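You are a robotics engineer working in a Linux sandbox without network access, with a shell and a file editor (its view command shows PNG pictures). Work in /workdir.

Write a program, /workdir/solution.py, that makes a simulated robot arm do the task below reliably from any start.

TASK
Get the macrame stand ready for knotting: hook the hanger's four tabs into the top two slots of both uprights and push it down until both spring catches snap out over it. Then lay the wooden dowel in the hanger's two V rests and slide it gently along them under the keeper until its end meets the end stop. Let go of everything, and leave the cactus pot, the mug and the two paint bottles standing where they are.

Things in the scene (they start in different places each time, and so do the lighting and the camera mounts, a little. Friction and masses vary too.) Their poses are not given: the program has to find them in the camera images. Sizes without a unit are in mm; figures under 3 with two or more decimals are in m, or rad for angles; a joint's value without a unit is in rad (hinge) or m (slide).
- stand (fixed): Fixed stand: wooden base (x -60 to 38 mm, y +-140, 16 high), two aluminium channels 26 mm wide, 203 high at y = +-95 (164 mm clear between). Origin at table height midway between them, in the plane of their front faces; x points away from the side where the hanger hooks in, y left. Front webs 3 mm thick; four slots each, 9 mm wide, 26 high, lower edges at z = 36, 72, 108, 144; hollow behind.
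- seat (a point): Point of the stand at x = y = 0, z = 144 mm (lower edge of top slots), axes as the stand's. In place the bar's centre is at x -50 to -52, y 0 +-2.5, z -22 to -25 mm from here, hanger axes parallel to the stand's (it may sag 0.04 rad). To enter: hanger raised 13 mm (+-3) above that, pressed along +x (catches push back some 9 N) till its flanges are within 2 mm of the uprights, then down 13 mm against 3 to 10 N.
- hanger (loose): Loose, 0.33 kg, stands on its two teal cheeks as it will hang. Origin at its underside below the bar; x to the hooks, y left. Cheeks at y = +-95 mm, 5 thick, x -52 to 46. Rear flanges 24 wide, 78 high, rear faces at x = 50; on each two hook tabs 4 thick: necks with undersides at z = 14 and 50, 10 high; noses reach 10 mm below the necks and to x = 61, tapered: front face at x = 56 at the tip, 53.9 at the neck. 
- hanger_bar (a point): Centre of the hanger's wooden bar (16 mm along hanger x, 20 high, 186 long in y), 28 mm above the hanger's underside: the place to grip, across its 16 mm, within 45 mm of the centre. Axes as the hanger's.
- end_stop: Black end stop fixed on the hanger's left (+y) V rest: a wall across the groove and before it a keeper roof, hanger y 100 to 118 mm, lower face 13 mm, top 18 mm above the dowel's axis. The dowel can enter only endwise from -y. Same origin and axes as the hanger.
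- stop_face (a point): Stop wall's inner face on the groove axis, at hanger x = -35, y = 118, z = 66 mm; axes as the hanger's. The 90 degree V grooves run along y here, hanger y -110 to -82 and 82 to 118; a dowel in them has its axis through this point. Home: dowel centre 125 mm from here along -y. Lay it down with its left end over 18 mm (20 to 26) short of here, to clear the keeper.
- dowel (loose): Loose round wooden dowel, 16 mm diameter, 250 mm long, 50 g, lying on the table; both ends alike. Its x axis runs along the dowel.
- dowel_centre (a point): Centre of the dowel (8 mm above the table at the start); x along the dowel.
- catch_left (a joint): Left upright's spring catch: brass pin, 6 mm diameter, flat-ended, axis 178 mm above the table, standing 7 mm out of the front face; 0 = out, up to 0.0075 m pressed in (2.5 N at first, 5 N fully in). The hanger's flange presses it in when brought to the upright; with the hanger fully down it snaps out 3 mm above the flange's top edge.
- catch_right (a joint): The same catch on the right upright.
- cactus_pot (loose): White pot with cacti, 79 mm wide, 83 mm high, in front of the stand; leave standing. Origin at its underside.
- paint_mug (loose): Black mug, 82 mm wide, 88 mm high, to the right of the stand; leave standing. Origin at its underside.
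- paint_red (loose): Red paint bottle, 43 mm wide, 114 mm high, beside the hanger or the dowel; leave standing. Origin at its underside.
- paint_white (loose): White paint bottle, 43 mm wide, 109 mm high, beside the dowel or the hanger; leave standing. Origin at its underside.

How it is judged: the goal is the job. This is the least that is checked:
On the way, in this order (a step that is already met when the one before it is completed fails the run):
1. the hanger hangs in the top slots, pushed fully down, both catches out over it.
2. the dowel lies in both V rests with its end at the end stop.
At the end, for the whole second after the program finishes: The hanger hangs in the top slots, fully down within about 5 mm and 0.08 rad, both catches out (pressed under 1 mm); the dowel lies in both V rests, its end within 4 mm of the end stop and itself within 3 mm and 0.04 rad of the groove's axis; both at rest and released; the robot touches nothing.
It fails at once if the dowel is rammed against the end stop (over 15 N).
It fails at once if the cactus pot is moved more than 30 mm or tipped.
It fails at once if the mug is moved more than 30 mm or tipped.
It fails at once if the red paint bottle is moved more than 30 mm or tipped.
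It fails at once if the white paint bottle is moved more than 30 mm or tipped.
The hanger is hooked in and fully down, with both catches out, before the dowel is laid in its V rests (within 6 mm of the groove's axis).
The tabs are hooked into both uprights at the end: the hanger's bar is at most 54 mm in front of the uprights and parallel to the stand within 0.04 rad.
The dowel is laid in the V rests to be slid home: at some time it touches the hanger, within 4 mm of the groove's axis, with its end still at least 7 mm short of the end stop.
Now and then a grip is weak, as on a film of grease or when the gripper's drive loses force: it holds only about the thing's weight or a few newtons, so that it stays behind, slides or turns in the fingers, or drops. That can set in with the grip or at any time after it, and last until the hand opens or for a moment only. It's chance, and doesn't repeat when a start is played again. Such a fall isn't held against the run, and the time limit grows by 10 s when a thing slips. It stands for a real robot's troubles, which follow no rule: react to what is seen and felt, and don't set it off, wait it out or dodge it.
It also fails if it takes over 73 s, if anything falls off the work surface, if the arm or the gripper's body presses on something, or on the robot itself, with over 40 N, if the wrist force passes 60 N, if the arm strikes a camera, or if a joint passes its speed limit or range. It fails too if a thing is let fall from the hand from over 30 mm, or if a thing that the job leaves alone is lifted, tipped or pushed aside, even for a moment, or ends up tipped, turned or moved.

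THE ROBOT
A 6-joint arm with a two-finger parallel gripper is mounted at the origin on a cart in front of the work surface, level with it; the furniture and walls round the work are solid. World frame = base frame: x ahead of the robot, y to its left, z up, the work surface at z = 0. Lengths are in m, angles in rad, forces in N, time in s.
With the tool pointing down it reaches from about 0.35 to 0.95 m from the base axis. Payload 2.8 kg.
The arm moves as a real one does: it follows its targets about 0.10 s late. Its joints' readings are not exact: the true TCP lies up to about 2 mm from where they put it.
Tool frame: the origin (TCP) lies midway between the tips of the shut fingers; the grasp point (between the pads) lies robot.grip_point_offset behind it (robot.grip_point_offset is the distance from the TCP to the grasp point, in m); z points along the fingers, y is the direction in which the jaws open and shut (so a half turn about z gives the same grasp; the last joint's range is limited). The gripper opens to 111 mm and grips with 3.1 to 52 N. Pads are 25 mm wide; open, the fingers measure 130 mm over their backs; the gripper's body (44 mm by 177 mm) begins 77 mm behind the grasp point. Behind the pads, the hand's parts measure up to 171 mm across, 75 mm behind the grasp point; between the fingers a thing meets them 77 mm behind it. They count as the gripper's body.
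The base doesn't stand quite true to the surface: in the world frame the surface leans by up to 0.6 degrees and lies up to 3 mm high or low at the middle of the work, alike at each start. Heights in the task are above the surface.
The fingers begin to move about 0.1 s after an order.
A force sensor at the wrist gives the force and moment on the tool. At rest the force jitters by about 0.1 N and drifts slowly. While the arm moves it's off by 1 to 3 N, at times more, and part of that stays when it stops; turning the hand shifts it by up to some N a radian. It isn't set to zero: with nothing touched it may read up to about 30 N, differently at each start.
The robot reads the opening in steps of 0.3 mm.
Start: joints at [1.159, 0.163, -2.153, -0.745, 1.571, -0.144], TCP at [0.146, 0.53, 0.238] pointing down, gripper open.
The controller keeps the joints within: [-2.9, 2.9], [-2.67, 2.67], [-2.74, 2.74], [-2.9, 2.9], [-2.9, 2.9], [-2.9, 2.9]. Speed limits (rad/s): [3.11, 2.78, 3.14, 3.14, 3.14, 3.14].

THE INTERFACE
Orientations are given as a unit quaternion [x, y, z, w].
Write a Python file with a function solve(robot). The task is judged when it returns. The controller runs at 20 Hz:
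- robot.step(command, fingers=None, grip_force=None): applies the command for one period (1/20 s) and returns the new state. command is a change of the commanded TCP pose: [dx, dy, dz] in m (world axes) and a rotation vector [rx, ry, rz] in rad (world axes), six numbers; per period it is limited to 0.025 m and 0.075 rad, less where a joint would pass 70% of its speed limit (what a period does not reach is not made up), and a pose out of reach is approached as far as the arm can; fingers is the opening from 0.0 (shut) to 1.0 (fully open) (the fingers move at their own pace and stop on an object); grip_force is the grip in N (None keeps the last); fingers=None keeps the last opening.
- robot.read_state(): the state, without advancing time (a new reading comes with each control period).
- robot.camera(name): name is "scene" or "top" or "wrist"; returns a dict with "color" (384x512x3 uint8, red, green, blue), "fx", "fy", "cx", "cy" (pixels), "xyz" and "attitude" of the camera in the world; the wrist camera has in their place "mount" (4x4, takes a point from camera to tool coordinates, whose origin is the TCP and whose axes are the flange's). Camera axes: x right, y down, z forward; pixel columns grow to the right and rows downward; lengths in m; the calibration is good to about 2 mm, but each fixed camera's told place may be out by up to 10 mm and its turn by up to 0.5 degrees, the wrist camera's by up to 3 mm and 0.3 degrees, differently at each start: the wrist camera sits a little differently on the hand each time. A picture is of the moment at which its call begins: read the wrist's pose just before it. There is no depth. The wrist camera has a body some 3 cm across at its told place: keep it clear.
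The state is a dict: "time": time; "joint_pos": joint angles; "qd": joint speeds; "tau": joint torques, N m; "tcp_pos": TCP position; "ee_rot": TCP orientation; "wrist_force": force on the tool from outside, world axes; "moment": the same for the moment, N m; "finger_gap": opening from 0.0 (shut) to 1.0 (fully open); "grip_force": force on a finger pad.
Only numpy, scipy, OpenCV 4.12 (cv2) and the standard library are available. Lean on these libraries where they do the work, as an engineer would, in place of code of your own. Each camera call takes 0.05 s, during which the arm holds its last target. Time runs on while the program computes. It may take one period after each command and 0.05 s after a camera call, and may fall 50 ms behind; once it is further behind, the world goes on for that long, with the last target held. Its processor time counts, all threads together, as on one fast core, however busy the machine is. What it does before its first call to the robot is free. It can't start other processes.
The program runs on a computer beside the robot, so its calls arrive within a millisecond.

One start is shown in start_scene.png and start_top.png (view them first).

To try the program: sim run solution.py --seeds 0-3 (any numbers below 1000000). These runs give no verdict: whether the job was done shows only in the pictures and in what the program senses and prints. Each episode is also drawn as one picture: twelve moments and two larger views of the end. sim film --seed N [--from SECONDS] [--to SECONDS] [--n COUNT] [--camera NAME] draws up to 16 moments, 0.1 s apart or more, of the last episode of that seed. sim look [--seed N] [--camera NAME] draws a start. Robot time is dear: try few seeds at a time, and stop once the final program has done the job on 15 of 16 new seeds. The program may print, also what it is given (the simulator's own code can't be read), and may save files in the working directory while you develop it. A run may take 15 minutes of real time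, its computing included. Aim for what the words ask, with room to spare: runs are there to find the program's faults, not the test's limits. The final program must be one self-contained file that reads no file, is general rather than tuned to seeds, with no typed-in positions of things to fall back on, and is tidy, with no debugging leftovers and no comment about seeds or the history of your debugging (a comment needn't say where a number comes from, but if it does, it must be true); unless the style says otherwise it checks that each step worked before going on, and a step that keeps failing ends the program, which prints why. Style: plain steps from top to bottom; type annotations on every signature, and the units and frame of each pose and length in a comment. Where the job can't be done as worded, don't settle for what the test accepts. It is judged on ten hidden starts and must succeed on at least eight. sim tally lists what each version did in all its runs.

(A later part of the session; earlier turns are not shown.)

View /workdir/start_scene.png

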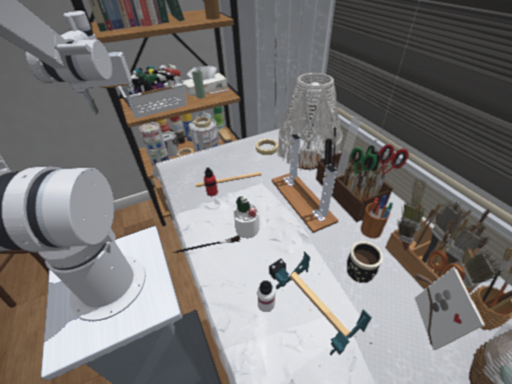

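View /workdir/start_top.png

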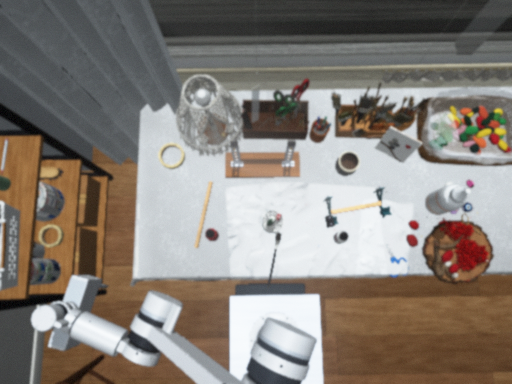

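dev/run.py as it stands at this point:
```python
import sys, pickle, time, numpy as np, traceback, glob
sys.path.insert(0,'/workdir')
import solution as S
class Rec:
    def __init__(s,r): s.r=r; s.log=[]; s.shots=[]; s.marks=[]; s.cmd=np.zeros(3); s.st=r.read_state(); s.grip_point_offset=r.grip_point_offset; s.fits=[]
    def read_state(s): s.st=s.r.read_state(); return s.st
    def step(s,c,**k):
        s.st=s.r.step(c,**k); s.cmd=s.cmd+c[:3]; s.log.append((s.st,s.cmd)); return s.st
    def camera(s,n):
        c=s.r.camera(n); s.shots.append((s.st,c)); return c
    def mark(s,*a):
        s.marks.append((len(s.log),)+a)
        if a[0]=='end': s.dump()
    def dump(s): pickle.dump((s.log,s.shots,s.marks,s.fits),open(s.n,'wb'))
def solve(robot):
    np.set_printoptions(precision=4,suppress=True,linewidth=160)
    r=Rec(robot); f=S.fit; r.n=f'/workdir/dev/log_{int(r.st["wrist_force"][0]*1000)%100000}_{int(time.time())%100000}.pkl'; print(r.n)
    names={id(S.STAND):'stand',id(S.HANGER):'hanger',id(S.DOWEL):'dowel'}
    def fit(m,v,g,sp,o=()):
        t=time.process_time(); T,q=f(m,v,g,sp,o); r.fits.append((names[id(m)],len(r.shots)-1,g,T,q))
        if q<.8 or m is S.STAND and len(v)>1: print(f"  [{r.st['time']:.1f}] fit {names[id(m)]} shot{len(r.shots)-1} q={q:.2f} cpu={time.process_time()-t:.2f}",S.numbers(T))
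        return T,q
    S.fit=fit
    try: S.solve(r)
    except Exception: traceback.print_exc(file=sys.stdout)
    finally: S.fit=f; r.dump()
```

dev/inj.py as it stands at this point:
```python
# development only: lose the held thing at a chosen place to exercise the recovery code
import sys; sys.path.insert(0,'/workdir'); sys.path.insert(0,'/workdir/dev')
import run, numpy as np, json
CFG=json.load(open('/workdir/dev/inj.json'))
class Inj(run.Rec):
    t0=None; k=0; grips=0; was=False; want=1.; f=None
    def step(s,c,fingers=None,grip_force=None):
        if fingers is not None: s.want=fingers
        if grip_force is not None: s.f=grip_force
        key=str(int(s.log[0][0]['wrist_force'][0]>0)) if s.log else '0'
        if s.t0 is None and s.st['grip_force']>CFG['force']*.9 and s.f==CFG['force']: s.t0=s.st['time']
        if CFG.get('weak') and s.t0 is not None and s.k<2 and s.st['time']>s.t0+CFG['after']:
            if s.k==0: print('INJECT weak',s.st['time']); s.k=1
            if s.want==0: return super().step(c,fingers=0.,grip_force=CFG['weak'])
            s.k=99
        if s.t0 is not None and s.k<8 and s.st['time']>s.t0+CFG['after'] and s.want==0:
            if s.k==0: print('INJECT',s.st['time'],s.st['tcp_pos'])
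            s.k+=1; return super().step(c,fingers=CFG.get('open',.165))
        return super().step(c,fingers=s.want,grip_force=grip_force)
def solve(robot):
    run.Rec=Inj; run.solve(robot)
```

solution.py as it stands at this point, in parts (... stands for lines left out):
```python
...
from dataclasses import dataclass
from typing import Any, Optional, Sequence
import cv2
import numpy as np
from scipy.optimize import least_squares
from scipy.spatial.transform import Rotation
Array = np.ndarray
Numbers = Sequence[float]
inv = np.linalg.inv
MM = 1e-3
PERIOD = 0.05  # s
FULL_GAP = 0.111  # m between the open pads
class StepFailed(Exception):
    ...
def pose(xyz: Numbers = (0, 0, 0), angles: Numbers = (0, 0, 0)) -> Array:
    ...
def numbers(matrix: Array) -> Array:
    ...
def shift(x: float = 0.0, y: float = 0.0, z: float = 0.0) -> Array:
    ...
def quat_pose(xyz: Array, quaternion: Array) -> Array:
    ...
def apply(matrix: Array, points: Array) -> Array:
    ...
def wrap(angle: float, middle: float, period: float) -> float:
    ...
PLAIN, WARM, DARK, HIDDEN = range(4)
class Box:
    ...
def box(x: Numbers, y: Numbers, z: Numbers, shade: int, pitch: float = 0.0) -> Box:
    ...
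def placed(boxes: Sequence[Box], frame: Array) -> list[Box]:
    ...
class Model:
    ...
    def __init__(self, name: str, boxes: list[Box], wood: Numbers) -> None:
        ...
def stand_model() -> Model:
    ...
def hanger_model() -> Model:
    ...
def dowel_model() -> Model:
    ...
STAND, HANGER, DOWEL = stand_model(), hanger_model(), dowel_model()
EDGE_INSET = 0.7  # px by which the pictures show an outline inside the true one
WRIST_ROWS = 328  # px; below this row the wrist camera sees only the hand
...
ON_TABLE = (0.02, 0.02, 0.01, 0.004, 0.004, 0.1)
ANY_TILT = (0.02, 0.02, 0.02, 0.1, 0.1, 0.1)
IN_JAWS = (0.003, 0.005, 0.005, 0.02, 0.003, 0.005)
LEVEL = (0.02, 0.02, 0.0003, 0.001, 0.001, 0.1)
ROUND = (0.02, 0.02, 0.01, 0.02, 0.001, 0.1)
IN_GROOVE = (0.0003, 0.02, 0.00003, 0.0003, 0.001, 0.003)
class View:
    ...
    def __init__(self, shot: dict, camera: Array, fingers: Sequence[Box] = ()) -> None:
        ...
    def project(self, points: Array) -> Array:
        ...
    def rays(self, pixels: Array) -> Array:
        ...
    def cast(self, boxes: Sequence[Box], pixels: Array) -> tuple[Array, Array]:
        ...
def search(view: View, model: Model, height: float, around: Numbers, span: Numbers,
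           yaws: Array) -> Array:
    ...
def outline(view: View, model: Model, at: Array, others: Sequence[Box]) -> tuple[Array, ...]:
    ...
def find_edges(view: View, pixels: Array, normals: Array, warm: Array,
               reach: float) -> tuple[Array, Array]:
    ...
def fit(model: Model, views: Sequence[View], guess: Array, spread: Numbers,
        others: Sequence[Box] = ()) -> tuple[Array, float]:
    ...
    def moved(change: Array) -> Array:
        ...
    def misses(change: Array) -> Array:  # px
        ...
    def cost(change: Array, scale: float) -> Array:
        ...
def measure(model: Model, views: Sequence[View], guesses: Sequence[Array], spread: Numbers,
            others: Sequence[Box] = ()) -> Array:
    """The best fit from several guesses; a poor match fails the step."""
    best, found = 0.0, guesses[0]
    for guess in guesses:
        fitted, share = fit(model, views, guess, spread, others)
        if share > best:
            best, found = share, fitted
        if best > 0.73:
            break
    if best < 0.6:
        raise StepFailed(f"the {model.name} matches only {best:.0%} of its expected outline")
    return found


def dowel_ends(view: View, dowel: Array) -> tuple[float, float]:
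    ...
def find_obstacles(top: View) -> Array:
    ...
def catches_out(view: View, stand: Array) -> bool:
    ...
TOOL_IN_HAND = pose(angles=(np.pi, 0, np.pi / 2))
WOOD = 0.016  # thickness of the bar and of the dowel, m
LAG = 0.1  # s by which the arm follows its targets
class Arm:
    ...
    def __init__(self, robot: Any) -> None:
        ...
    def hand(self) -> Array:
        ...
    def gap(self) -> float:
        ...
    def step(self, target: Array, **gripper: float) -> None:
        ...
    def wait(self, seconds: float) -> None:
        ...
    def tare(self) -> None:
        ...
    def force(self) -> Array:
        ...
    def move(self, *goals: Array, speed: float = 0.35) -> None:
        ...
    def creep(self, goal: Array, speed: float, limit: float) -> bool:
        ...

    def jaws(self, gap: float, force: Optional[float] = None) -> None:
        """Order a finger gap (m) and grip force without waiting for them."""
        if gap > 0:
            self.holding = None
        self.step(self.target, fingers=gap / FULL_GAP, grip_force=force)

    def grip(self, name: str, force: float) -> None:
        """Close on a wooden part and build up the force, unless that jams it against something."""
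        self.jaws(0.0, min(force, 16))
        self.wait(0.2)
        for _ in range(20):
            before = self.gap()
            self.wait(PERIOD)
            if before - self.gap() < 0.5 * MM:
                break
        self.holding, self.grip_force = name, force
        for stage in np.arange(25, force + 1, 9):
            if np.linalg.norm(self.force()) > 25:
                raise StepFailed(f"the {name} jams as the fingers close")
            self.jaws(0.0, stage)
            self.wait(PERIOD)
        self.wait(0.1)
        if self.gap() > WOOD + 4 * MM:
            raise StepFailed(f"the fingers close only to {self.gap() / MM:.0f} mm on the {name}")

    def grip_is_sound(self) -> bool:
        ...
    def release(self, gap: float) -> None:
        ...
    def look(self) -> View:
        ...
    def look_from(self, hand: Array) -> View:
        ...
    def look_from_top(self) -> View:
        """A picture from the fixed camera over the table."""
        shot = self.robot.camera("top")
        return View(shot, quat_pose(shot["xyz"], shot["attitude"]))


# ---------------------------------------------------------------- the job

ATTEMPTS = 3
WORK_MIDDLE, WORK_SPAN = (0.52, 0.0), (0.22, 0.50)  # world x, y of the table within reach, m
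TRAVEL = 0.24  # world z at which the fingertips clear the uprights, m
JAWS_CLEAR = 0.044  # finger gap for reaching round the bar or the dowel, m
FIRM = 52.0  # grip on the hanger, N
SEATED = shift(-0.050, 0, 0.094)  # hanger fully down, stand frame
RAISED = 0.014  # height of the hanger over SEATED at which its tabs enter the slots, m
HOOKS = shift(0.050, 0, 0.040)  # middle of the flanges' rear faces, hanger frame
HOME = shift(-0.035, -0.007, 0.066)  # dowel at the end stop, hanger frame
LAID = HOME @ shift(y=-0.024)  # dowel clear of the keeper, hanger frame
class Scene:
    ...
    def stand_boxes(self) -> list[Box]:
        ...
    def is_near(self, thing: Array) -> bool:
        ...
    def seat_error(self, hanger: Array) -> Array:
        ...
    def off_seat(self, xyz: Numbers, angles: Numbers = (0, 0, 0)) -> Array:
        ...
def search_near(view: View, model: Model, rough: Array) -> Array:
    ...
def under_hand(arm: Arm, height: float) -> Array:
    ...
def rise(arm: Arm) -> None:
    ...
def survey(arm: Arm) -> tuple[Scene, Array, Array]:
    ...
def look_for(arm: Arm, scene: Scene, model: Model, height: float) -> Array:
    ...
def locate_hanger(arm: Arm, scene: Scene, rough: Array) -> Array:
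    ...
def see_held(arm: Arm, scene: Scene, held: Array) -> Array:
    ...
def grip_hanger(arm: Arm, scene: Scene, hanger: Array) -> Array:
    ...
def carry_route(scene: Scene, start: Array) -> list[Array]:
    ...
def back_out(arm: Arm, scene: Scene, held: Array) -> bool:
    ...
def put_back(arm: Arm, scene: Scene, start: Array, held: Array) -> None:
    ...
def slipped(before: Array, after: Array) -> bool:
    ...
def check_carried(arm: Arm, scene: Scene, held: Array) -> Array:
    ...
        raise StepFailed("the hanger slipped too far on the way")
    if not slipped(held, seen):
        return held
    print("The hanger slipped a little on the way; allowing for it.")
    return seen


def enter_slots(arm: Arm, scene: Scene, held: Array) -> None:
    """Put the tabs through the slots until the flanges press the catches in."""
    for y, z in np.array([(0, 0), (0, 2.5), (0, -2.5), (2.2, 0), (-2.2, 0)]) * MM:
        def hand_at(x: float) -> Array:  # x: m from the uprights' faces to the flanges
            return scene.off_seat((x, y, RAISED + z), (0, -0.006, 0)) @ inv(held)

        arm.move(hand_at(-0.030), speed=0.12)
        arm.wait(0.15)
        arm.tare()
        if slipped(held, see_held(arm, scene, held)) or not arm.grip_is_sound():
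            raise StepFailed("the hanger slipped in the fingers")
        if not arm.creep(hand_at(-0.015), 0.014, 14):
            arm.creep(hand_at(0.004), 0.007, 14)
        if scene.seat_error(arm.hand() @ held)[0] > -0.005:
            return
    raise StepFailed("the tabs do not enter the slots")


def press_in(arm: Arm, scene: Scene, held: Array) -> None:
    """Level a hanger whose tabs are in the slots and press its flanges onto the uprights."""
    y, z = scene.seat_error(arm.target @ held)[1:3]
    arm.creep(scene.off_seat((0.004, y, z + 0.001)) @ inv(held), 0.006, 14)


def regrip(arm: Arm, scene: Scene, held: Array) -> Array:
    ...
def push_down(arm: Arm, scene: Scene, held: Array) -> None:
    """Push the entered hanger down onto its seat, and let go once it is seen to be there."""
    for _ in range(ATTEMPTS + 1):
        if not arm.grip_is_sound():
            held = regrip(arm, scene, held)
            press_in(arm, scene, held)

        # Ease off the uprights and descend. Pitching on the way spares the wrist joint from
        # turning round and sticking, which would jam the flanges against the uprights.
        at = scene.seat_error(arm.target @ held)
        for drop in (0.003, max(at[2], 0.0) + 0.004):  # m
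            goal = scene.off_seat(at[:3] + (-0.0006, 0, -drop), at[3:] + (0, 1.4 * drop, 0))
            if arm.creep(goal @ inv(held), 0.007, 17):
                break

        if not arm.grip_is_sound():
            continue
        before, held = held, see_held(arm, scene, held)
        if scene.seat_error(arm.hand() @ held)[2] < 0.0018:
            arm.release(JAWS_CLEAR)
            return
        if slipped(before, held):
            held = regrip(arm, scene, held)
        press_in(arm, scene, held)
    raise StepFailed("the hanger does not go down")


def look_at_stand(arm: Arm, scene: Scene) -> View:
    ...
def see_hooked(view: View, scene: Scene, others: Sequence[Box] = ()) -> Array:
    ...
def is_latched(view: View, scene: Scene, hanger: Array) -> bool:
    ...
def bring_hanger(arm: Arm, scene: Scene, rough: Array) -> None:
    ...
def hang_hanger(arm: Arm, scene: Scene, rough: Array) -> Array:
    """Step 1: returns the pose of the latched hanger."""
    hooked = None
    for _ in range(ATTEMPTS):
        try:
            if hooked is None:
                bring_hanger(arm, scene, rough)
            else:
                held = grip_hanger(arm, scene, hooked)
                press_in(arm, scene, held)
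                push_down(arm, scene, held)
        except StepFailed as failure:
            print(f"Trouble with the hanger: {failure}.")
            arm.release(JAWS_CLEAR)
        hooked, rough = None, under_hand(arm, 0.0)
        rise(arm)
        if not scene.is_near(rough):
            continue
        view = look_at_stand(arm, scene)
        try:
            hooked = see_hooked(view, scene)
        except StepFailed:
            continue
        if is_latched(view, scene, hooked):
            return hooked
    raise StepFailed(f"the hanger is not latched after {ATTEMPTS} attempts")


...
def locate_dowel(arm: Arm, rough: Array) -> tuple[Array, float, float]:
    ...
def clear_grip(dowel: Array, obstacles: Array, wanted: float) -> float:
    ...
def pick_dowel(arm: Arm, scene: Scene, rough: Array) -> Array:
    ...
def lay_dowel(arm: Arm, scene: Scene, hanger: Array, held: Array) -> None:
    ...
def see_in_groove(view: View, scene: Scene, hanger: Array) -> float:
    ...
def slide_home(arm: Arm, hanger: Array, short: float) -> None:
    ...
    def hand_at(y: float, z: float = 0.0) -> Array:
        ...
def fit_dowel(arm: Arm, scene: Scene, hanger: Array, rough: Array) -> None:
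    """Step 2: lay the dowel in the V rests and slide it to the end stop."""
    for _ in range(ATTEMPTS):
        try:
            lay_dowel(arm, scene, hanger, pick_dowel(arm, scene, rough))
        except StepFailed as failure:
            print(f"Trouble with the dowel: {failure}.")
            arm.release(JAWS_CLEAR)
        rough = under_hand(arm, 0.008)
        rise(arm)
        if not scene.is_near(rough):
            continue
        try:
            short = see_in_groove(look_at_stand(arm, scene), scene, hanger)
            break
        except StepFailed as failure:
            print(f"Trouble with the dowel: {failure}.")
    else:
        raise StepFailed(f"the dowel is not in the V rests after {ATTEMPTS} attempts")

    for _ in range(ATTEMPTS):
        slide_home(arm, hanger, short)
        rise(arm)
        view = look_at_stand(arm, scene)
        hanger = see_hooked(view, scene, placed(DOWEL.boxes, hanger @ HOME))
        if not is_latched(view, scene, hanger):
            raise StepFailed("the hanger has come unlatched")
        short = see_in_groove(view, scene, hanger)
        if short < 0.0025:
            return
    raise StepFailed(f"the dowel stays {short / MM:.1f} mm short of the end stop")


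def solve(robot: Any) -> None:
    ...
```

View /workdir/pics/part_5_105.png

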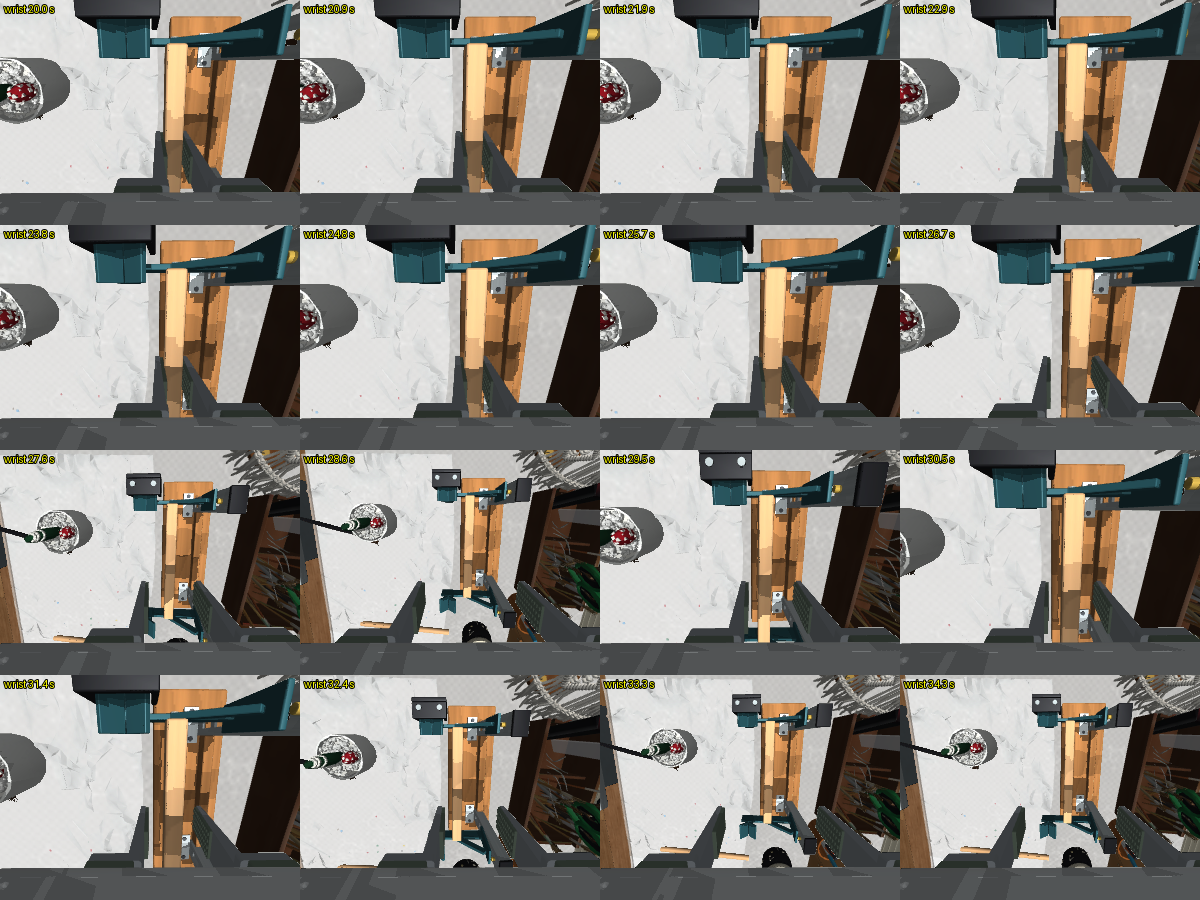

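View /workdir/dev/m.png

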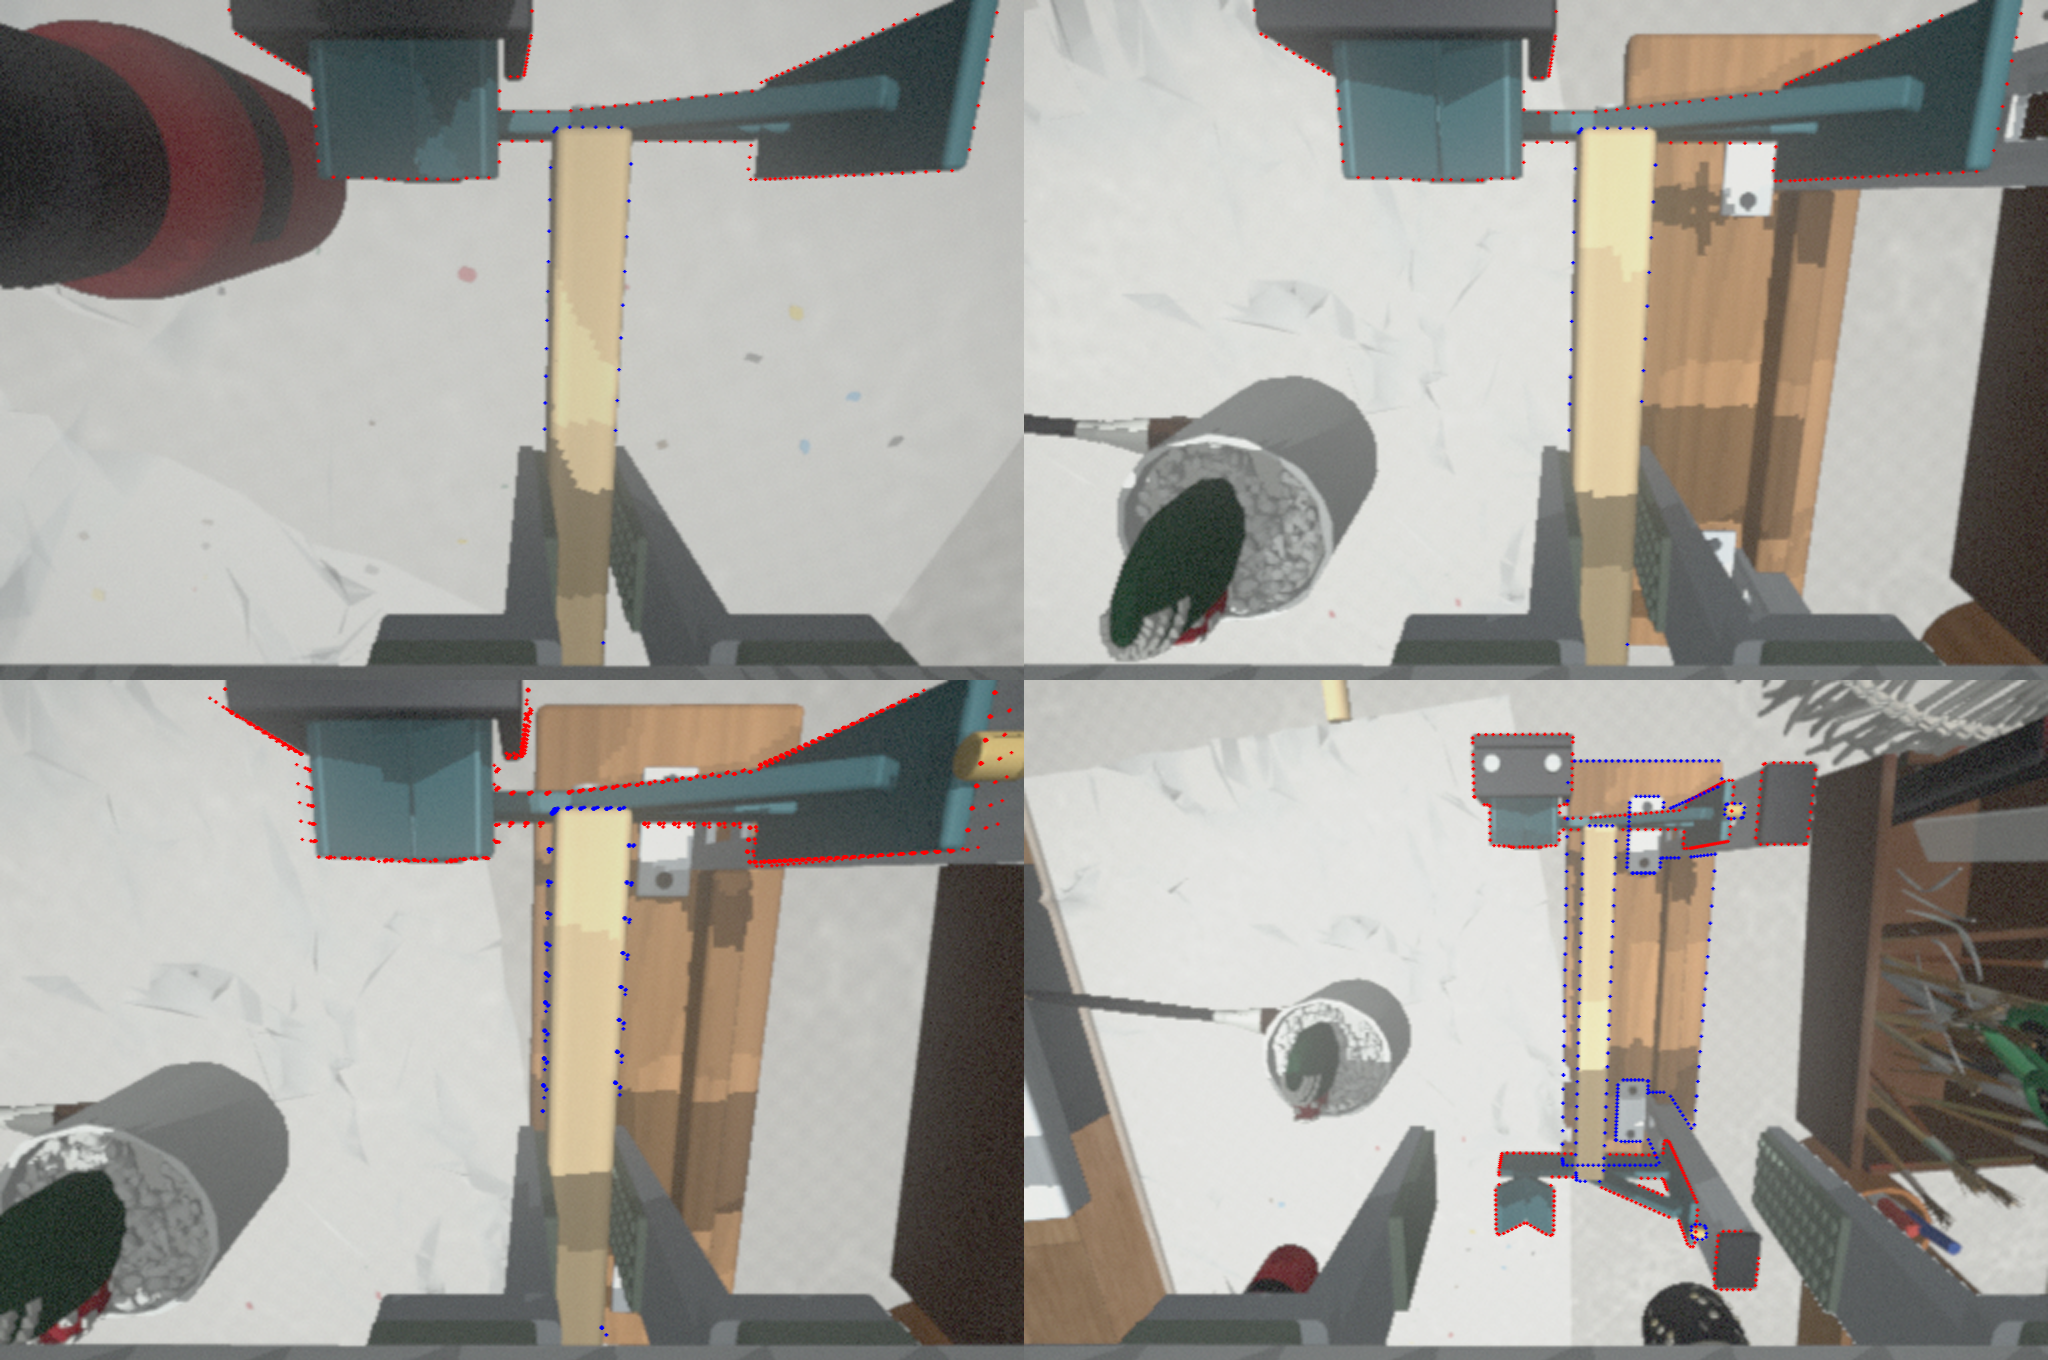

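```bash
cd /workdir && python3 - <<'E'
s=open('solution.py').read()
def rep(a,b):
    global s
    assert s.count(a)==1,(a,s.count(a))
    s=s.replace(a,b)
rep('''    """The best fit from several guesses; a poor match fails the step."""''',
'''    """The best fit from several guesses, likeliest first; a poor match fails the step."""''')
rep('''        if share > best:
''','''        if share > best + 0.05:
''')
rep('''    def grip(self, name: str, force: float) -> None:
        """Close on a wooden part and build up the force, unless that jams it against something."""
''','''    def give_way(self) -> None:
        """Shift the hand along the jaws' travel while the part presses hard on one finger."""
        for _ in range(30):
            push = self.force() @ self.target[:3, 0]
            if abs(push) < 16:
                return
            self.step(self.target @ shift(x=np.sign(push) * 0.3 * MM))
        raise StepFailed(f"the {self.holding} jams as the fingers close")

    def grip(self, name: str, force: float) -> None:
        """Close on a wooden part and build up the force (N), giving way if the part cannot."""
''')
rep('''            if np.linalg.norm(self.force()) > 25:
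                raise StepFailed(f"the {name} jams as the fingers close")
            self.jaws(0.0, stage)
            self.wait(PERIOD)
        self.wait(0.1)
''','''            self.give_way()
            self.jaws(0.0, stage)
            self.wait(PERIOD)
        self.wait(0.1)
        self.give_way()
''')
rep("ATTEMPTS = 3","ATTEMPTS = 4")
rep("range(ATTEMPTS + 1)","range(ATTEMPTS)")
rep('''(0.004, y, z + 0.001)) @ inv(held), 0.006, 14)
''','''(0.004, y, z + 0.001)) @ inv(held), 0.006, 14)
    if not tabs_are_in(arm, scene, held):
        raise StepFailed("the tabs have come out of the slots")
''')
rep('''        if scene.seat_error(arm.hand() @ held)[0] > -0.005:
''','''        if tabs_are_in(arm, scene, held):
''')
rep('''def enter_slots(''','''def tabs_are_in(arm: Arm, scene: Scene, held: Array) -> bool:
    """Whether the flanges are within 5 mm of the uprights, which the 11 mm tabs otherwise bar."""
    return bool(scene.seat_error(arm.hand() @ held)[0] > -0.005)


def enter_slots(''')
open('solution.py','w').write(s)
E
cat > dev/lg.py <<'E'
import pickle,glob,os,numpy as np,sys
np.set_printoptions(precision=4,suppress=True,linewidth=170)
sys.path.insert(0,'/workdir'); import solution as S
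f=sys.argv[1] if sys.argv[1]!='last' else max(glob.glob('/workdir/dev/log_*.pkl'),key=os.path.getmtime)
log,shots,marks,fits=pickle.load(open(f,'rb')); a,b=map(float,sys.argv[2:4])
z=log[0][0]['wrist_force']; sc=S.Scene(fits[1][3],None,None,None)
H=lambda st:S.quat_pose(st['tcp_pos'],st['ee_rot'])@S.inv(S.TOOL_IN_HAND)
for st,c in log[::2]:
    if a<st['time']<b: print(round(st['time'],2),(sc.seat_error(H(st)@S.shift(z=-.012))*1e3).round(1),round(st['finger_gap']*111,1),round(st['grip_force'],1),((st['wrist_force']-z)@sc.stand[:3,:3]).round(1))
for n,i,g,T,q in fits:
    st=shots[i][0]
    if n=='hanger' and a<st['time']<b: print(i,round(st['time'],1),round(q,2),(S.numbers(S.inv(H(st))@T)*1e3).round(1),(sc.seat_error(T)*1e3).round(1))
E
sim run dev/run.py --seeds 105 && python3 dev/lg.py last 15.5 23
```

```text
seed 105: ran (46.82 s, 0.62 s of it while the program computed)
  peaks (forces smoothed over 0.04 s; joint_speed as a share of its limit): {'wrist_N': 30.4, 'joint_speed': 0.4}
  printed:
    /workdir/dev/log_6917_22131.pkl
      [4.9] fit stand shot3 q=0.92 cpu=0.12 [ 0.6343 -0.0061  0.0007  0.0093  0.0104  0.06  ]
      [19.0] fit hanger shot8 q=0.76 cpu=0.08 [ 0.5829 -0.0095  0.096   0.0079  0.0238  0.059 ]
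    Done: the hanger is latched and the dowel lies at the end stop.
seed 105 drawn, picture: /workdir/pics/film_44_105.png
1 run
15.57 [-9.5  1.3 15.5  3.5 -2.7  0.9] 15.7 52.0 [-3.2  0.4 -2.2]
15.68 [-8.9  1.2 15.3  3.5 -2.4  1. ] 15.7 52.0 [-5.5 -0.2 -1.2]
15.78 [-8.3  1.2 15.3  3.5 -2.4  1.3] 15.7 52.0 [-6.1 -0.5 -1.2]
15.88 [-7.6  1.2 15.3  3.5 -2.3  1.5] 15.7 52.0 [-6.6 -0.5 -1.1]
15.97 [-6.9  1.2 15.3  3.5 -2.3  1.5] 15.7 52.0 [-7.1 -0.3 -0.9]
16.07 [-6.3  1.2 15.3  3.5 -2.2  1.3] 15.7 52.0 [-7.2 -0.7 -0.7]
16.18 [-5.6  1.2 15.3  3.5 -2.1  1.5] 15.7 52.1 [-7.9 -0.5 -0.3]
16.27 [-5.   1.2 15.2  3.5 -2.1  1.1] 15.7 52.1 [-8.3 -0.4 -0.4]
16.38 [-4.3  1.2 15.2  3.5 -2.   1.4] 15.7 52.1 [-8.7 -0.5 -0.3]
16.48 [-3.6  1.2 15.2  3.5 -1.9  1.6] 15.7 52.1 [-9.2 -0.5  0.2]
16.57 [-3.   1.2 15.2  3.5 -1.9  1.2] 15.7 52.1 [-9.2 -0.3  0.5]
16.68 [-2.6  1.2 15.   3.6 -1.2  0.6] 15.7 52.1 [-20.5   1.2   8.5]
16.77 [-2.6  1.3 14.7  3.6 -0.4  0.7] 15.7 52.2 [-22.6  -0.1  11. ]
16.88 [-2.6  1.3 14.7  3.6 -0.4  0.7] 15.7 52.2 [-22.5  -0.2  10.8]
16.98 [-2.6  1.3 14.6  3.6 -0.3  0.7] 15.7 52.2 [-24.1  -0.   12.7]
17.07 [-2.8  1.3 13.8  3.8  1.   0.7] 15.7 52.2 [-27.5  -0.6  14.7]
17.18 [-2.9  1.4 13.   4.4  2.1  0.7] 15.7 52.2 [-9.2 -0.9  3.5]
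17.27 [-3.1  1.4 11.9  4.8  3.8  0.7] 15.7 52.2 [-8.8 -0.2  2.7]
17.38 [-3.3  1.5 11.   5.1  5.3  0.7] 15.7 52.2 [-8.7 -0.3  3.1]
17.48 [-3.2  1.5 10.3  5.3  6.   0.7] 15.7 52.2 [-9.2  0.4  3.1]
17.57 [-3.   1.4  9.8  5.5  6.6  0.7] 15.7 52.2 [-9.   0.6  3.3]
17.68 [-3.   1.4  9.   5.7  7.7  0.7] 15.7 52.2 [-8.9  0.7  3.4]
17.77 [-3.   1.4  8.3  5.9  8.7  0.7] 15.7 52.2 [-9.1  0.6  3.6]
17.88 [-3.   1.4  7.5  6.2  9.8  0.7] 15.7 52.2 [-8.8  0.5  3.6]
17.98 [-3.   1.4  6.8  6.4 10.8  0.7] 15.7 52.2 [-9.2  0.3  3.5]
18.07 [-3.   1.4  6.   6.6 11.8  0.7] 15.7 52.2 [-8.7  0.   3.2]
18.18 [-3.   1.4  5.2  6.9 12.9  0.7] 15.7 52.2 [-9.3  0.4  3.2]
18.27 [-3.   1.4  4.4  7.2 14.1  0.7] 15.7 51.9 [-0.9  0.4 -3.9]
18.38 [-2.7  1.7  3.7  7.  14.8  0.8] 15.7 51.9 [-1.4 -0.1 -1.9]
18.48 [-2.8  1.8  2.8  5.8 16.5  1.4] 15.7 51.9 [-0.9 -0.1 -1.9]
18.57 [-2.9  1.8  2.   5.3 17.8  1.6] 15.7 51.9 [-1.1  0.  -2.2]
18.68 [-2.8  1.7  1.4  4.9 18.5  1.7] 15.7 51.9 [-3.   1.   2.9]
18.77 [-2.6  1.7  1.2  4.7 18.3  1.8] 15.7 52.0 [-7.1  2.1  5.3]
18.88 [-2.4  1.6  0.8  4.3 18.   1.9] 15.7 52.1 [-7.6  2.1 10.1]
18.98 [-2.3  1.7  0.5  4.3 18.2  1.9] 15.7 52.2 [-17.5   4.2  18. ]
19.12 [-2.2  1.7  0.3  4.  18.5  1.6] 15.7 52.2 [-21.4   4.7  21.4]
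19.23 [-2.1  1.7  0.4  3.9 18.3  1.6] 18.6 0.0 [0.  0.1 0.6]
19.32 [-1.6  1.5  0.8  3.6 17.3  1.6] 29.1 0.0 [ 0.2  0.1 -0.1]
19.43 [-1.6  1.4  0.8  2.8 17.5  1.6] 40.6 0.0 [ 0.1  0.2 -0. ]
19.52 [-1.6  1.4  0.8  2.9 17.5  1.6] 43.5 0.0 [-0.   0.1  0.1]
19.62 [-1.6  1.4  0.8  2.8 17.5  1.6] 44.0 0.0 [-0.2  0.1  0. ]
19.73 [-3.5  1.8  0.2  5.2 28.5  1.6] 44.0 0.0 [-0.   0.5 -1. ]
19.82 [-4.6  2.1 12.   6.7 35.   1.6] 44.0 0.0 [ 0.1  0.8 -2.2]
19.93 [-3.7  2.1 36.7  5.8 30.9  1.6] 44.0 0.0 [-0.1  0.3 -1.3]
20.02 [-2.7  2.1 65.2  4.4 24.5  1.6] 44.0 0.0 [-0.1  0.5 -0.8]
20.12 [-2.5  2.2 91.5  3.7 21.6  1.6] 44.0 0.0 [0.2 0.3 0.1]
20.23 [ -2.3   2.3 114.1   3.1  18.5   1.6] 44.0 0.0 [ 0.2 -0.5  1.4]
20.32 [ -2.    2.4 128.6   2.3  15.1   1.7] 44.0 0.0 [ 0.3 -0.7  0.8]
20.43 [ -2.7   2.6 131.8   2.9  17.7   1.6] 44.0 0.0 [ 0.1 -0.2  0.6]
20.52 [ -3.5   2.7 130.7   3.8  21.6   1.6] 46.7 0.0 [ 0.1  0.2 -0.2]
20.62 [ -5.2   3.1 131.    4.7  26.    1.7] 57.4 0.0 [ 0.8 -0.2 -1.3]
20.73 [ -9.4   2.2 140.7   4.7  24.5   6.4] 69.5 0.0 [ 0.3  0.4 -2.1]
20.82 [-13.7  -2.5 160.6   1.4   9.4   5.7] 81.8 0.0 [ 0.7 -0.  -0.3]
20.93 [-16.4  -6.4 175.7  -1.9  -4.9   3.9] 88.9 0.0 [-0.7  0.3  0.7]
21.02 [-17.6  -8.2 177.9  -2.   -5.4   2.2] 89.9 0.0 [-0.2 -0.1 -0.6]
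21.12 [-17.8  -9.  177.7  -1.8  -4.5   1.3] 89.9 0.0 [-0.   0.1 -0.3]
21.27 [-17.8  -9.4 176.7  -0.4  -3.3   0.6] 89.9 0.0 [-0.2  0.1 -0.2]
21.38 [-17.8  -9.6 175.6   0.4  -1.5   0.1] 92.8 0.0 [ 0.1  0.3 -0.1]
21.48 [-17.9 -11.8 175.4   0.9  -1.3  -9.6] 103.3 0.0 [-0.1  0.6 -0.1]
21.57 [-21.1 -20.5 172.1   2.6   4.3 -54.1] 110.1 0.0 [-0.   0.9  0.3]
21.68 [ -29.   -36.7  166.1    3.7    9.9 -134.2] 110.9 0.0 [ 0.8  1.  -0.2]
21.77 [ -38.6  -57.1  163.2    3.4    8.6 -232.7] 110.9 0.0 [ 0.2 -0.2 -0.4]
21.88 [ -49.   -78.1  161.     3.3    6.1 -334.8] 111.1 0.0 [0.6 1.  0.3]
21.98 [ -60.   -98.6  158.2    3.4    4.6 -437. ] 111.1 0.0 [ 1.3  0.  -0.9]
22.07 [ -71.3 -118.9  155.2    3.7    3.6 -539.2] 111.1 0.0 [ 1.4  0.3 -0.3]
22.18 [ -83.1 -138.8  152.1    4.1    2.7 -641.3] 111.1 0.0 [ 1.1 -0.4  0.3]
22.27 [ -95.3 -158.4  149.1    4.7    2.  -743.5] 111.1 0.0 [ 1.1 -0.4  0.7]
22.38 [-107.9 -177.6  146.     5.3    1.4 -845.7] 111.1 0.0 [ 0.  -0.1  0.1]
22.48 [-120.8 -196.4  143.1    6.1    0.8 -947.8] 111.1 0.0 [ 0.9 -0.5 -0.3]
22.57 [ -133.9  -214.8   140.9     7.6    -0.9 -1050. ] 111.1 0.0 [ 0.3 -0.6 -0.5]
22.68 [ -147.3  -232.8   139.7    10.2    -3.6 -1152.2] 111.1 0.0 [ 1.4 -1.1  0.7]
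22.77 [ -160.8  -250.3   138.7    13.4    -6.4 -1254.4] 111.1 0.0 [ 1.5 -0.1 -0.2]
22.88 [ -174.5  -267.3   136.     15.     -6.2 -1356.6] 111.1 0.0 [0.9 0.2 0.5]
22.98 [ -188.5  -284.    132.6    14.7    -5.6 -1458.8] 111.1 0.0 [ 1.5 -0.2 -0.2]
8 19.0 0.76 [  0.5  -1.2 -12.5  -5.7  -5.   -2.5] [-1.9  0.6  0.1 -1.4 13.4 -1.1]
9 21.2 0.95 [  16.2   11.2 -188.5    2.7  -29.9   -1.1] [ -2.1   1.5   2.7   1.  -34.5  -0. ]
```

```bash
cd /workdir && echo '{"force":52,"after":7.3,"weak":6}' > dev/inj.json; sim run dev/inj.py --seeds 18 | grep -v "fit "; python3 dev/lg.py last 16.8 24
```

```text
seed 18: ran (70.23 s, 1.52 s of it while the program computed)
  peaks (forces smoothed over 0.04 s; joint_speed as a share of its limit): {'wrist_N': 34.59, 'joint_speed': 0.36}
  printed:
    /workdir/dev/log_91079_22239.pkl
    INJECT weak 17.0917
    The hanger slipped at the stand; gripping it again.
    The hanger slipped at the stand; gripping it again.
    Trouble with the hanger: the tabs have come out of the slots.
    Done: the hanger is latched and the dowel lies at the end stop.
seed 18 drawn, picture: /workdir/pics/film_45_18.png
1 run
16.84 [-0.5  1.3 14.   4.7 -1.4  4.1] 15.7 52.1 [-22.4  -0.8   9.4]
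16.94 [-0.6  1.3 14.   4.7 -1.3  4.1] 15.7 52.1 [-22.3  -1.2  10.4]
17.04 [-0.6  1.3 14.   4.7 -1.3  4.1] 15.7 52.1 [-22.3  -0.9  10.3]
17.14 [-0.9  1.4 12.8  5.2  1.   4.1] 16.2 6.1 [-10.3  -1.1  -6. ]
17.24 [-1.5  1.4 11.1  5.4  4.4  4.1] 16.8 6.2 [-10.3  -1.3  -6.6]
17.34 [-1.6  1.5 11.   5.6  4.8  4.1] 19.1 3.9 [-7.2 -0.7 -7.3]
17.44 [-1.1  1.4 11.4  5.5  3.8  4.1] 21.2 2.6 [-5.2  0.1 -4.2]
17.54 [-1.5  1.4 11.   5.4  5.1  4.1] 19.7 16.1 [-32.5   1.6   8. ]
17.64 [-1.7  1.4 10.7  5.4  6.2  4.1] 19.1 16.0 [-32.    1.9  10.3]
17.74 [-1.7  1.4 10.7  5.4  6.2  4.1] 19.1 16.0 [-32.    1.7  10.4]
17.84 [-1.7  1.4 10.7  5.4  6.2  4.1] 19.1 16.0 [-31.9   1.9  10.2]
17.94 [-1.7  1.4 10.7  5.4  6.2  4.1] 19.1 16.0 [-32.    1.8  10.4]
18.04 [-1.7  1.4 10.7  5.4  6.2  4.1] 19.1 16.0 [-31.8   1.9  10.5]
18.14 [-1.7  1.4 10.7  5.4  6.2  4.1] 19.1 16.0 [-31.9   2.   10.3]
18.24 [-2.5  1.4 10.1  5.2  7.8  4.1] 18.1 16.0 [-32.    0.5  11.9]
18.34 [-2.8  1.5  9.8  5.2  8.3  4.1] 17.8 16.0 [-22.6  -0.7   8.8]
18.44 [-2.9  1.5  9.7  5.3  8.5  4.1] 17.8 16.0 [-15.   -1.7   6.7]
18.54 [-2.9  1.5  9.7  5.5  8.5  4.1] 17.3 25.0 [-5.  -0.2 -3.3]
18.64 [-2.8  1.5  9.9  5.4  7.8  4.1] 17.0 34.0 [-5.  -0.2 -2.8]
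18.74 [-2.8  1.5  9.9  5.4  7.7  4.1] 16.8 43.0 [-5.3 -0.5 -1.6]
18.84 [-2.8  1.5  9.9  5.4  7.7  4.1] 16.8 52.0 [-5.4 -0.3 -1.6]
18.94 [-2.8  1.5  9.9  5.4  7.7  4.1] 16.8 52.0 [-5.5 -0.3 -1.7]
19.52 [-2.8  1.5  9.9  5.4  7.7  4.1] 16.8 52.0 [-5.3 -0.2 -1.7]
19.62 [-2.8  1.5  9.9  5.4  7.7  4.1] 16.8 52.0 [-5.4 -0.3 -1.7]
19.72 [-2.8  1.5  9.9  5.4  7.7  4.1] 16.8 52.0 [-5.4 -0.3 -1.3]
19.82 [-2.8  1.5  9.9  5.4  7.7  4.1] 16.8 52.0 [-5.5 -0.4 -1.6]
19.92 [-2.8  1.5  9.9  5.4  7.7  4.1] 16.8 52.0 [-5.3 -0.4 -1.6]
20.02 [-2.8  1.5  9.9  5.4  7.7  4.1] 16.8 52.0 [-5.7 -0.1 -1.6]
20.12 [-2.2  1.5 10.3  5.4  7.1  4.1] 16.5 52.0 [-7.4  2.  -4.1]
20.22 [-2.1  1.5 10.1  5.7  8.5  4.1] 16.8 52.0 [-13.4   3.2  -0.3]
20.32 [-2.   1.4 10.   5.9  9.8  3.5] 16.8 52.0 [-19.    4.    3.6]
20.42 [-2.   1.4  9.9  5.9  9.9  3.5] 16.8 52.0 [-18.6   4.1   3.5]
20.52 [-2.   1.4  9.9  5.9  9.9  3.5] 16.8 52.0 [-18.7   4.3   3.5]
20.62 [-2.   1.4  9.9  5.9  9.9  3.5] 16.8 52.0 [-18.7   4.    3.6]
20.72 [-2.   1.4  9.9  5.9  9.9  3.5] 16.8 52.0 [-18.6   4.1   3.7]
20.82 [-2.   1.4  9.9  5.9  9.9  3.5] 16.8 52.0 [-18.8   4.1   4. ]
20.92 [-2.2  1.4  9.3  6.  10.9  3.5] 16.8 52.0 [-25.5   3.9  12.2]
21.02 [-2.2  1.4  8.5  5.9 12.   3.4] 16.8 52.0 [-22.5   1.   10.4]
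21.12 [-2.1  1.3  7.7  6.1 13.   3.4] 16.8 52.0 [-14.8  -0.1   6. ]
21.22 [-2.1  1.3  7.1  6.2 14.   3.4] 17.0 52.0 [-22.9   0.2  13.1]
21.32 [-2.2  1.3  6.6  6.3 14.7  3.4] 17.0 52.0 [-28.    0.9  18.7]
21.42 [-2.2  1.3  6.5  6.3 14.8  3.4] 17.0 52.0 [-29.1   0.9  19.1]
21.52 [-1.   1.2  7.4  6.2 12.6  3.4] 21.2 1.7 [-3.5  0.2 -1.9]
21.62 [-0.7  1.1  7.7  6.1 12.   3.1] 22.0 1.3 [-2.7 -0.2 -1.9]
21.72 [-1.1  1.1  7.3  5.8 13.4  2.8] 19.9 16.0 [-32.    1.7  11. ]
21.82 [-1.1  1.1  7.3  5.8 13.5  2.8] 19.9 16.0 [-31.8   1.4  11.4]
21.92 [-1.1  1.1  7.3  5.8 13.5  2.8] 19.9 16.0 [-31.8   1.6  11.4]
22.02 [-1.1  1.1  7.3  5.8 13.5  2.8] 19.9 16.0 [-31.8   1.5  11.3]
22.12 [-1.1  1.1  7.3  5.8 13.5  2.8] 19.9 16.0 [-31.9   1.7  11.3]
22.22 [-1.1  1.1  7.3  5.8 13.5  2.8] 19.9 16.0 [-31.9   1.7  11.5]
22.32 [-1.9  1.1  6.6  5.6 15.   2.7] 18.9 16.0 [-31.6   0.8  13.4]
22.42 [-2.6  1.1  6.1  5.4 16.3  2.7] 18.1 16.0 [-24.5  -0.6  11.3]
22.52 [-2.7  1.1  6.   5.5 16.4  2.7] 18.1 16.0 [-18.6  -1.5   9.6]
22.62 [-2.8  1.1  5.9  5.5 16.5  2.7] 17.8 25.0 [-13.3  -2.5   9.9]
22.72 [-2.8  1.2  6.1  5.4 15.7  2.7] 17.6 34.0 [-14.7  -2.1  10.5]
22.82 [-2.8  1.2  6.1  5.4 15.5  2.7] 17.6 42.9 [-15.6  -1.6  11.1]
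22.92 [-2.7  1.2  6.1  5.4 15.4  2.7] 17.3 51.9 [-15.   -1.5  11.9]
23.02 [-2.7  1.2  6.1  5.4 15.4  2.7] 17.3 51.9 [-15.1  -1.6  11.9]
23.57 [-2.7  1.2  6.1  5.4 15.4  2.7] 17.3 51.9 [-15.1  -1.5  12. ]
23.67 [-2.7  1.2  6.1  5.4 15.4  2.7] 17.3 51.9 [-15.2  -1.3  12.1]
23.77 [-2.7  1.2  6.1  5.4 15.4  2.7] 17.3 51.9 [-15.2  -1.9  12.1]
23.87 [-2.7  1.2  6.1  5.4 15.4  2.7] 17.3 51.9 [-15.   -1.7  12.1]
23.97 [-2.7  1.2  6.1  5.4 15.4  2.7] 17.3 51.9 [-15.   -1.6  12. ]
8 18.9 0.7 [ -2.4  -1.3 -14.4  -5.4  -4.   -1.4] [-5.4  0.4  7.7 -0.   3.7  2.6]
8 18.9 0.54 [ -4.4  -2.5   2.2  -2.8  -3.1 -18.1] [ -7.1  -1.8  24.2   2.5   4.7 -14. ]
8 18.9 0.69 [ -2.5  -1.2 -14.4  -5.4  -4.   -1.6] [-5.4  0.4  7.6 -0.   3.8  2.5]
8 18.9 0.52 [ -4.3  -2.5   2.6  -3.1  -2.8 -17.5] [ -7.1  -1.9  24.6   2.2   5.  -13.4]
8 18.9 0.51 [ -3.6  -0.5 -16.6  18.5  -2.9 -12.8] [-6.5 -0.4  5.5 23.7  4.9 -8.7]
8 18.9 0.53 [ -4.4  -2.4   2.1  -0.7  -2.6 -18.6] [ -7.2  -1.8  24.1   4.5   5.2 -14.5]
8 18.9 0.54 [ -3.8  -0.3 -17.   22.6  -2.7 -14.7] [ -6.7  -0.5   5.   27.8   5.1 -10.6]
8 18.9 0.51 [ -4.4  -2.4   2.4  -1.3  -2.2 -17.9] [ -7.1  -1.8  24.4   4.    5.6 -13.9]
8 18.9 0.69 [ -2.5  -1.4 -14.1  -9.   -4.   -1.6] [-5.4  0.4  8.  -3.6  3.7  2.5]
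8 18.9 0.69 [ -2.5  -1.4 -14.   -9.4  -4.   -1.6] [-5.4  0.4  8.  -4.1  3.8  2.5]
8 18.9 0.7 [ -2.5  -1.4 -14.2  -8.6  -4.1  -1.6] [-5.4  0.4  7.9 -3.2  3.7  2.5]
8 18.9 0.54 [ -4.4  -2.6   2.7  -6.1  -3.3 -18.4] [ -7.2  -1.9  24.8  -0.9   4.5 -14.3]
9 23.1 0.59 [ -2.9  -1.  -16.2  -1.   -6.3   1.2] [-5.9  0.3  2.3  4.4  9.2  3.9]
9 23.1 0.59 [ -2.7  -1.  -14.9   1.5  -5.5   0.7] [-5.7  0.2  3.6  6.9 10.   3.4]
9 23.1 0.65 [ -2.8  -1.  -16.2  -3.2  -5.3   1.3] [-5.8  0.3  2.3  2.2 10.1  4. ]
9 23.1 0.46 [-3.5 -2.7  5.3 -1.9 -4.7 -8.9] [-6.2 -2.  23.8  3.3 10.8 -6.2]
9 23.1 0.4 [ -4.1   0.  -18.8  28.   -5.  -11.3] [-7.2 -0.5 -0.4 33.2 10.5 -8.6]
9 23.1 0.52 [-3.1 -2.5  3.9  1.1 -4.3 -8.8] [-5.8 -1.9 22.3  6.4 11.2 -6.1]
9 23.1 0.41 [ -4.2   0.1 -19.1  30.4  -4.8 -12.2] [-7.2 -0.5 -0.7 35.6 10.7 -9.5]
9 23.1 0.5 [-3.7 -2.6  5.7 -0.4 -5.5 -8.1] [-6.4 -2.  24.2  4.9 10.  -5.4]
9 23.1 0.57 [ -2.9  -1.4 -15.2 -10.9  -6.3   0.8] [-5.9  0.3  3.3 -5.5  9.2  3.5]
9 23.1 0.57 [ -2.9  -1.4 -15.1 -10.9  -6.2   0.9] [-5.9  0.3  3.3 -5.5  9.2  3.6]
9 23.1 0.56 [ -2.6  -0.8 -22.2  -0.7  -6.5   0.8] [-5.8  0.5 -3.7  4.7  8.9  3.5]
9 23.1 0.44 [-3.9 -2.7  6.1 -4.7 -5.9 -9.9] [-6.6 -2.  24.6  0.5  9.6 -7.2]
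```

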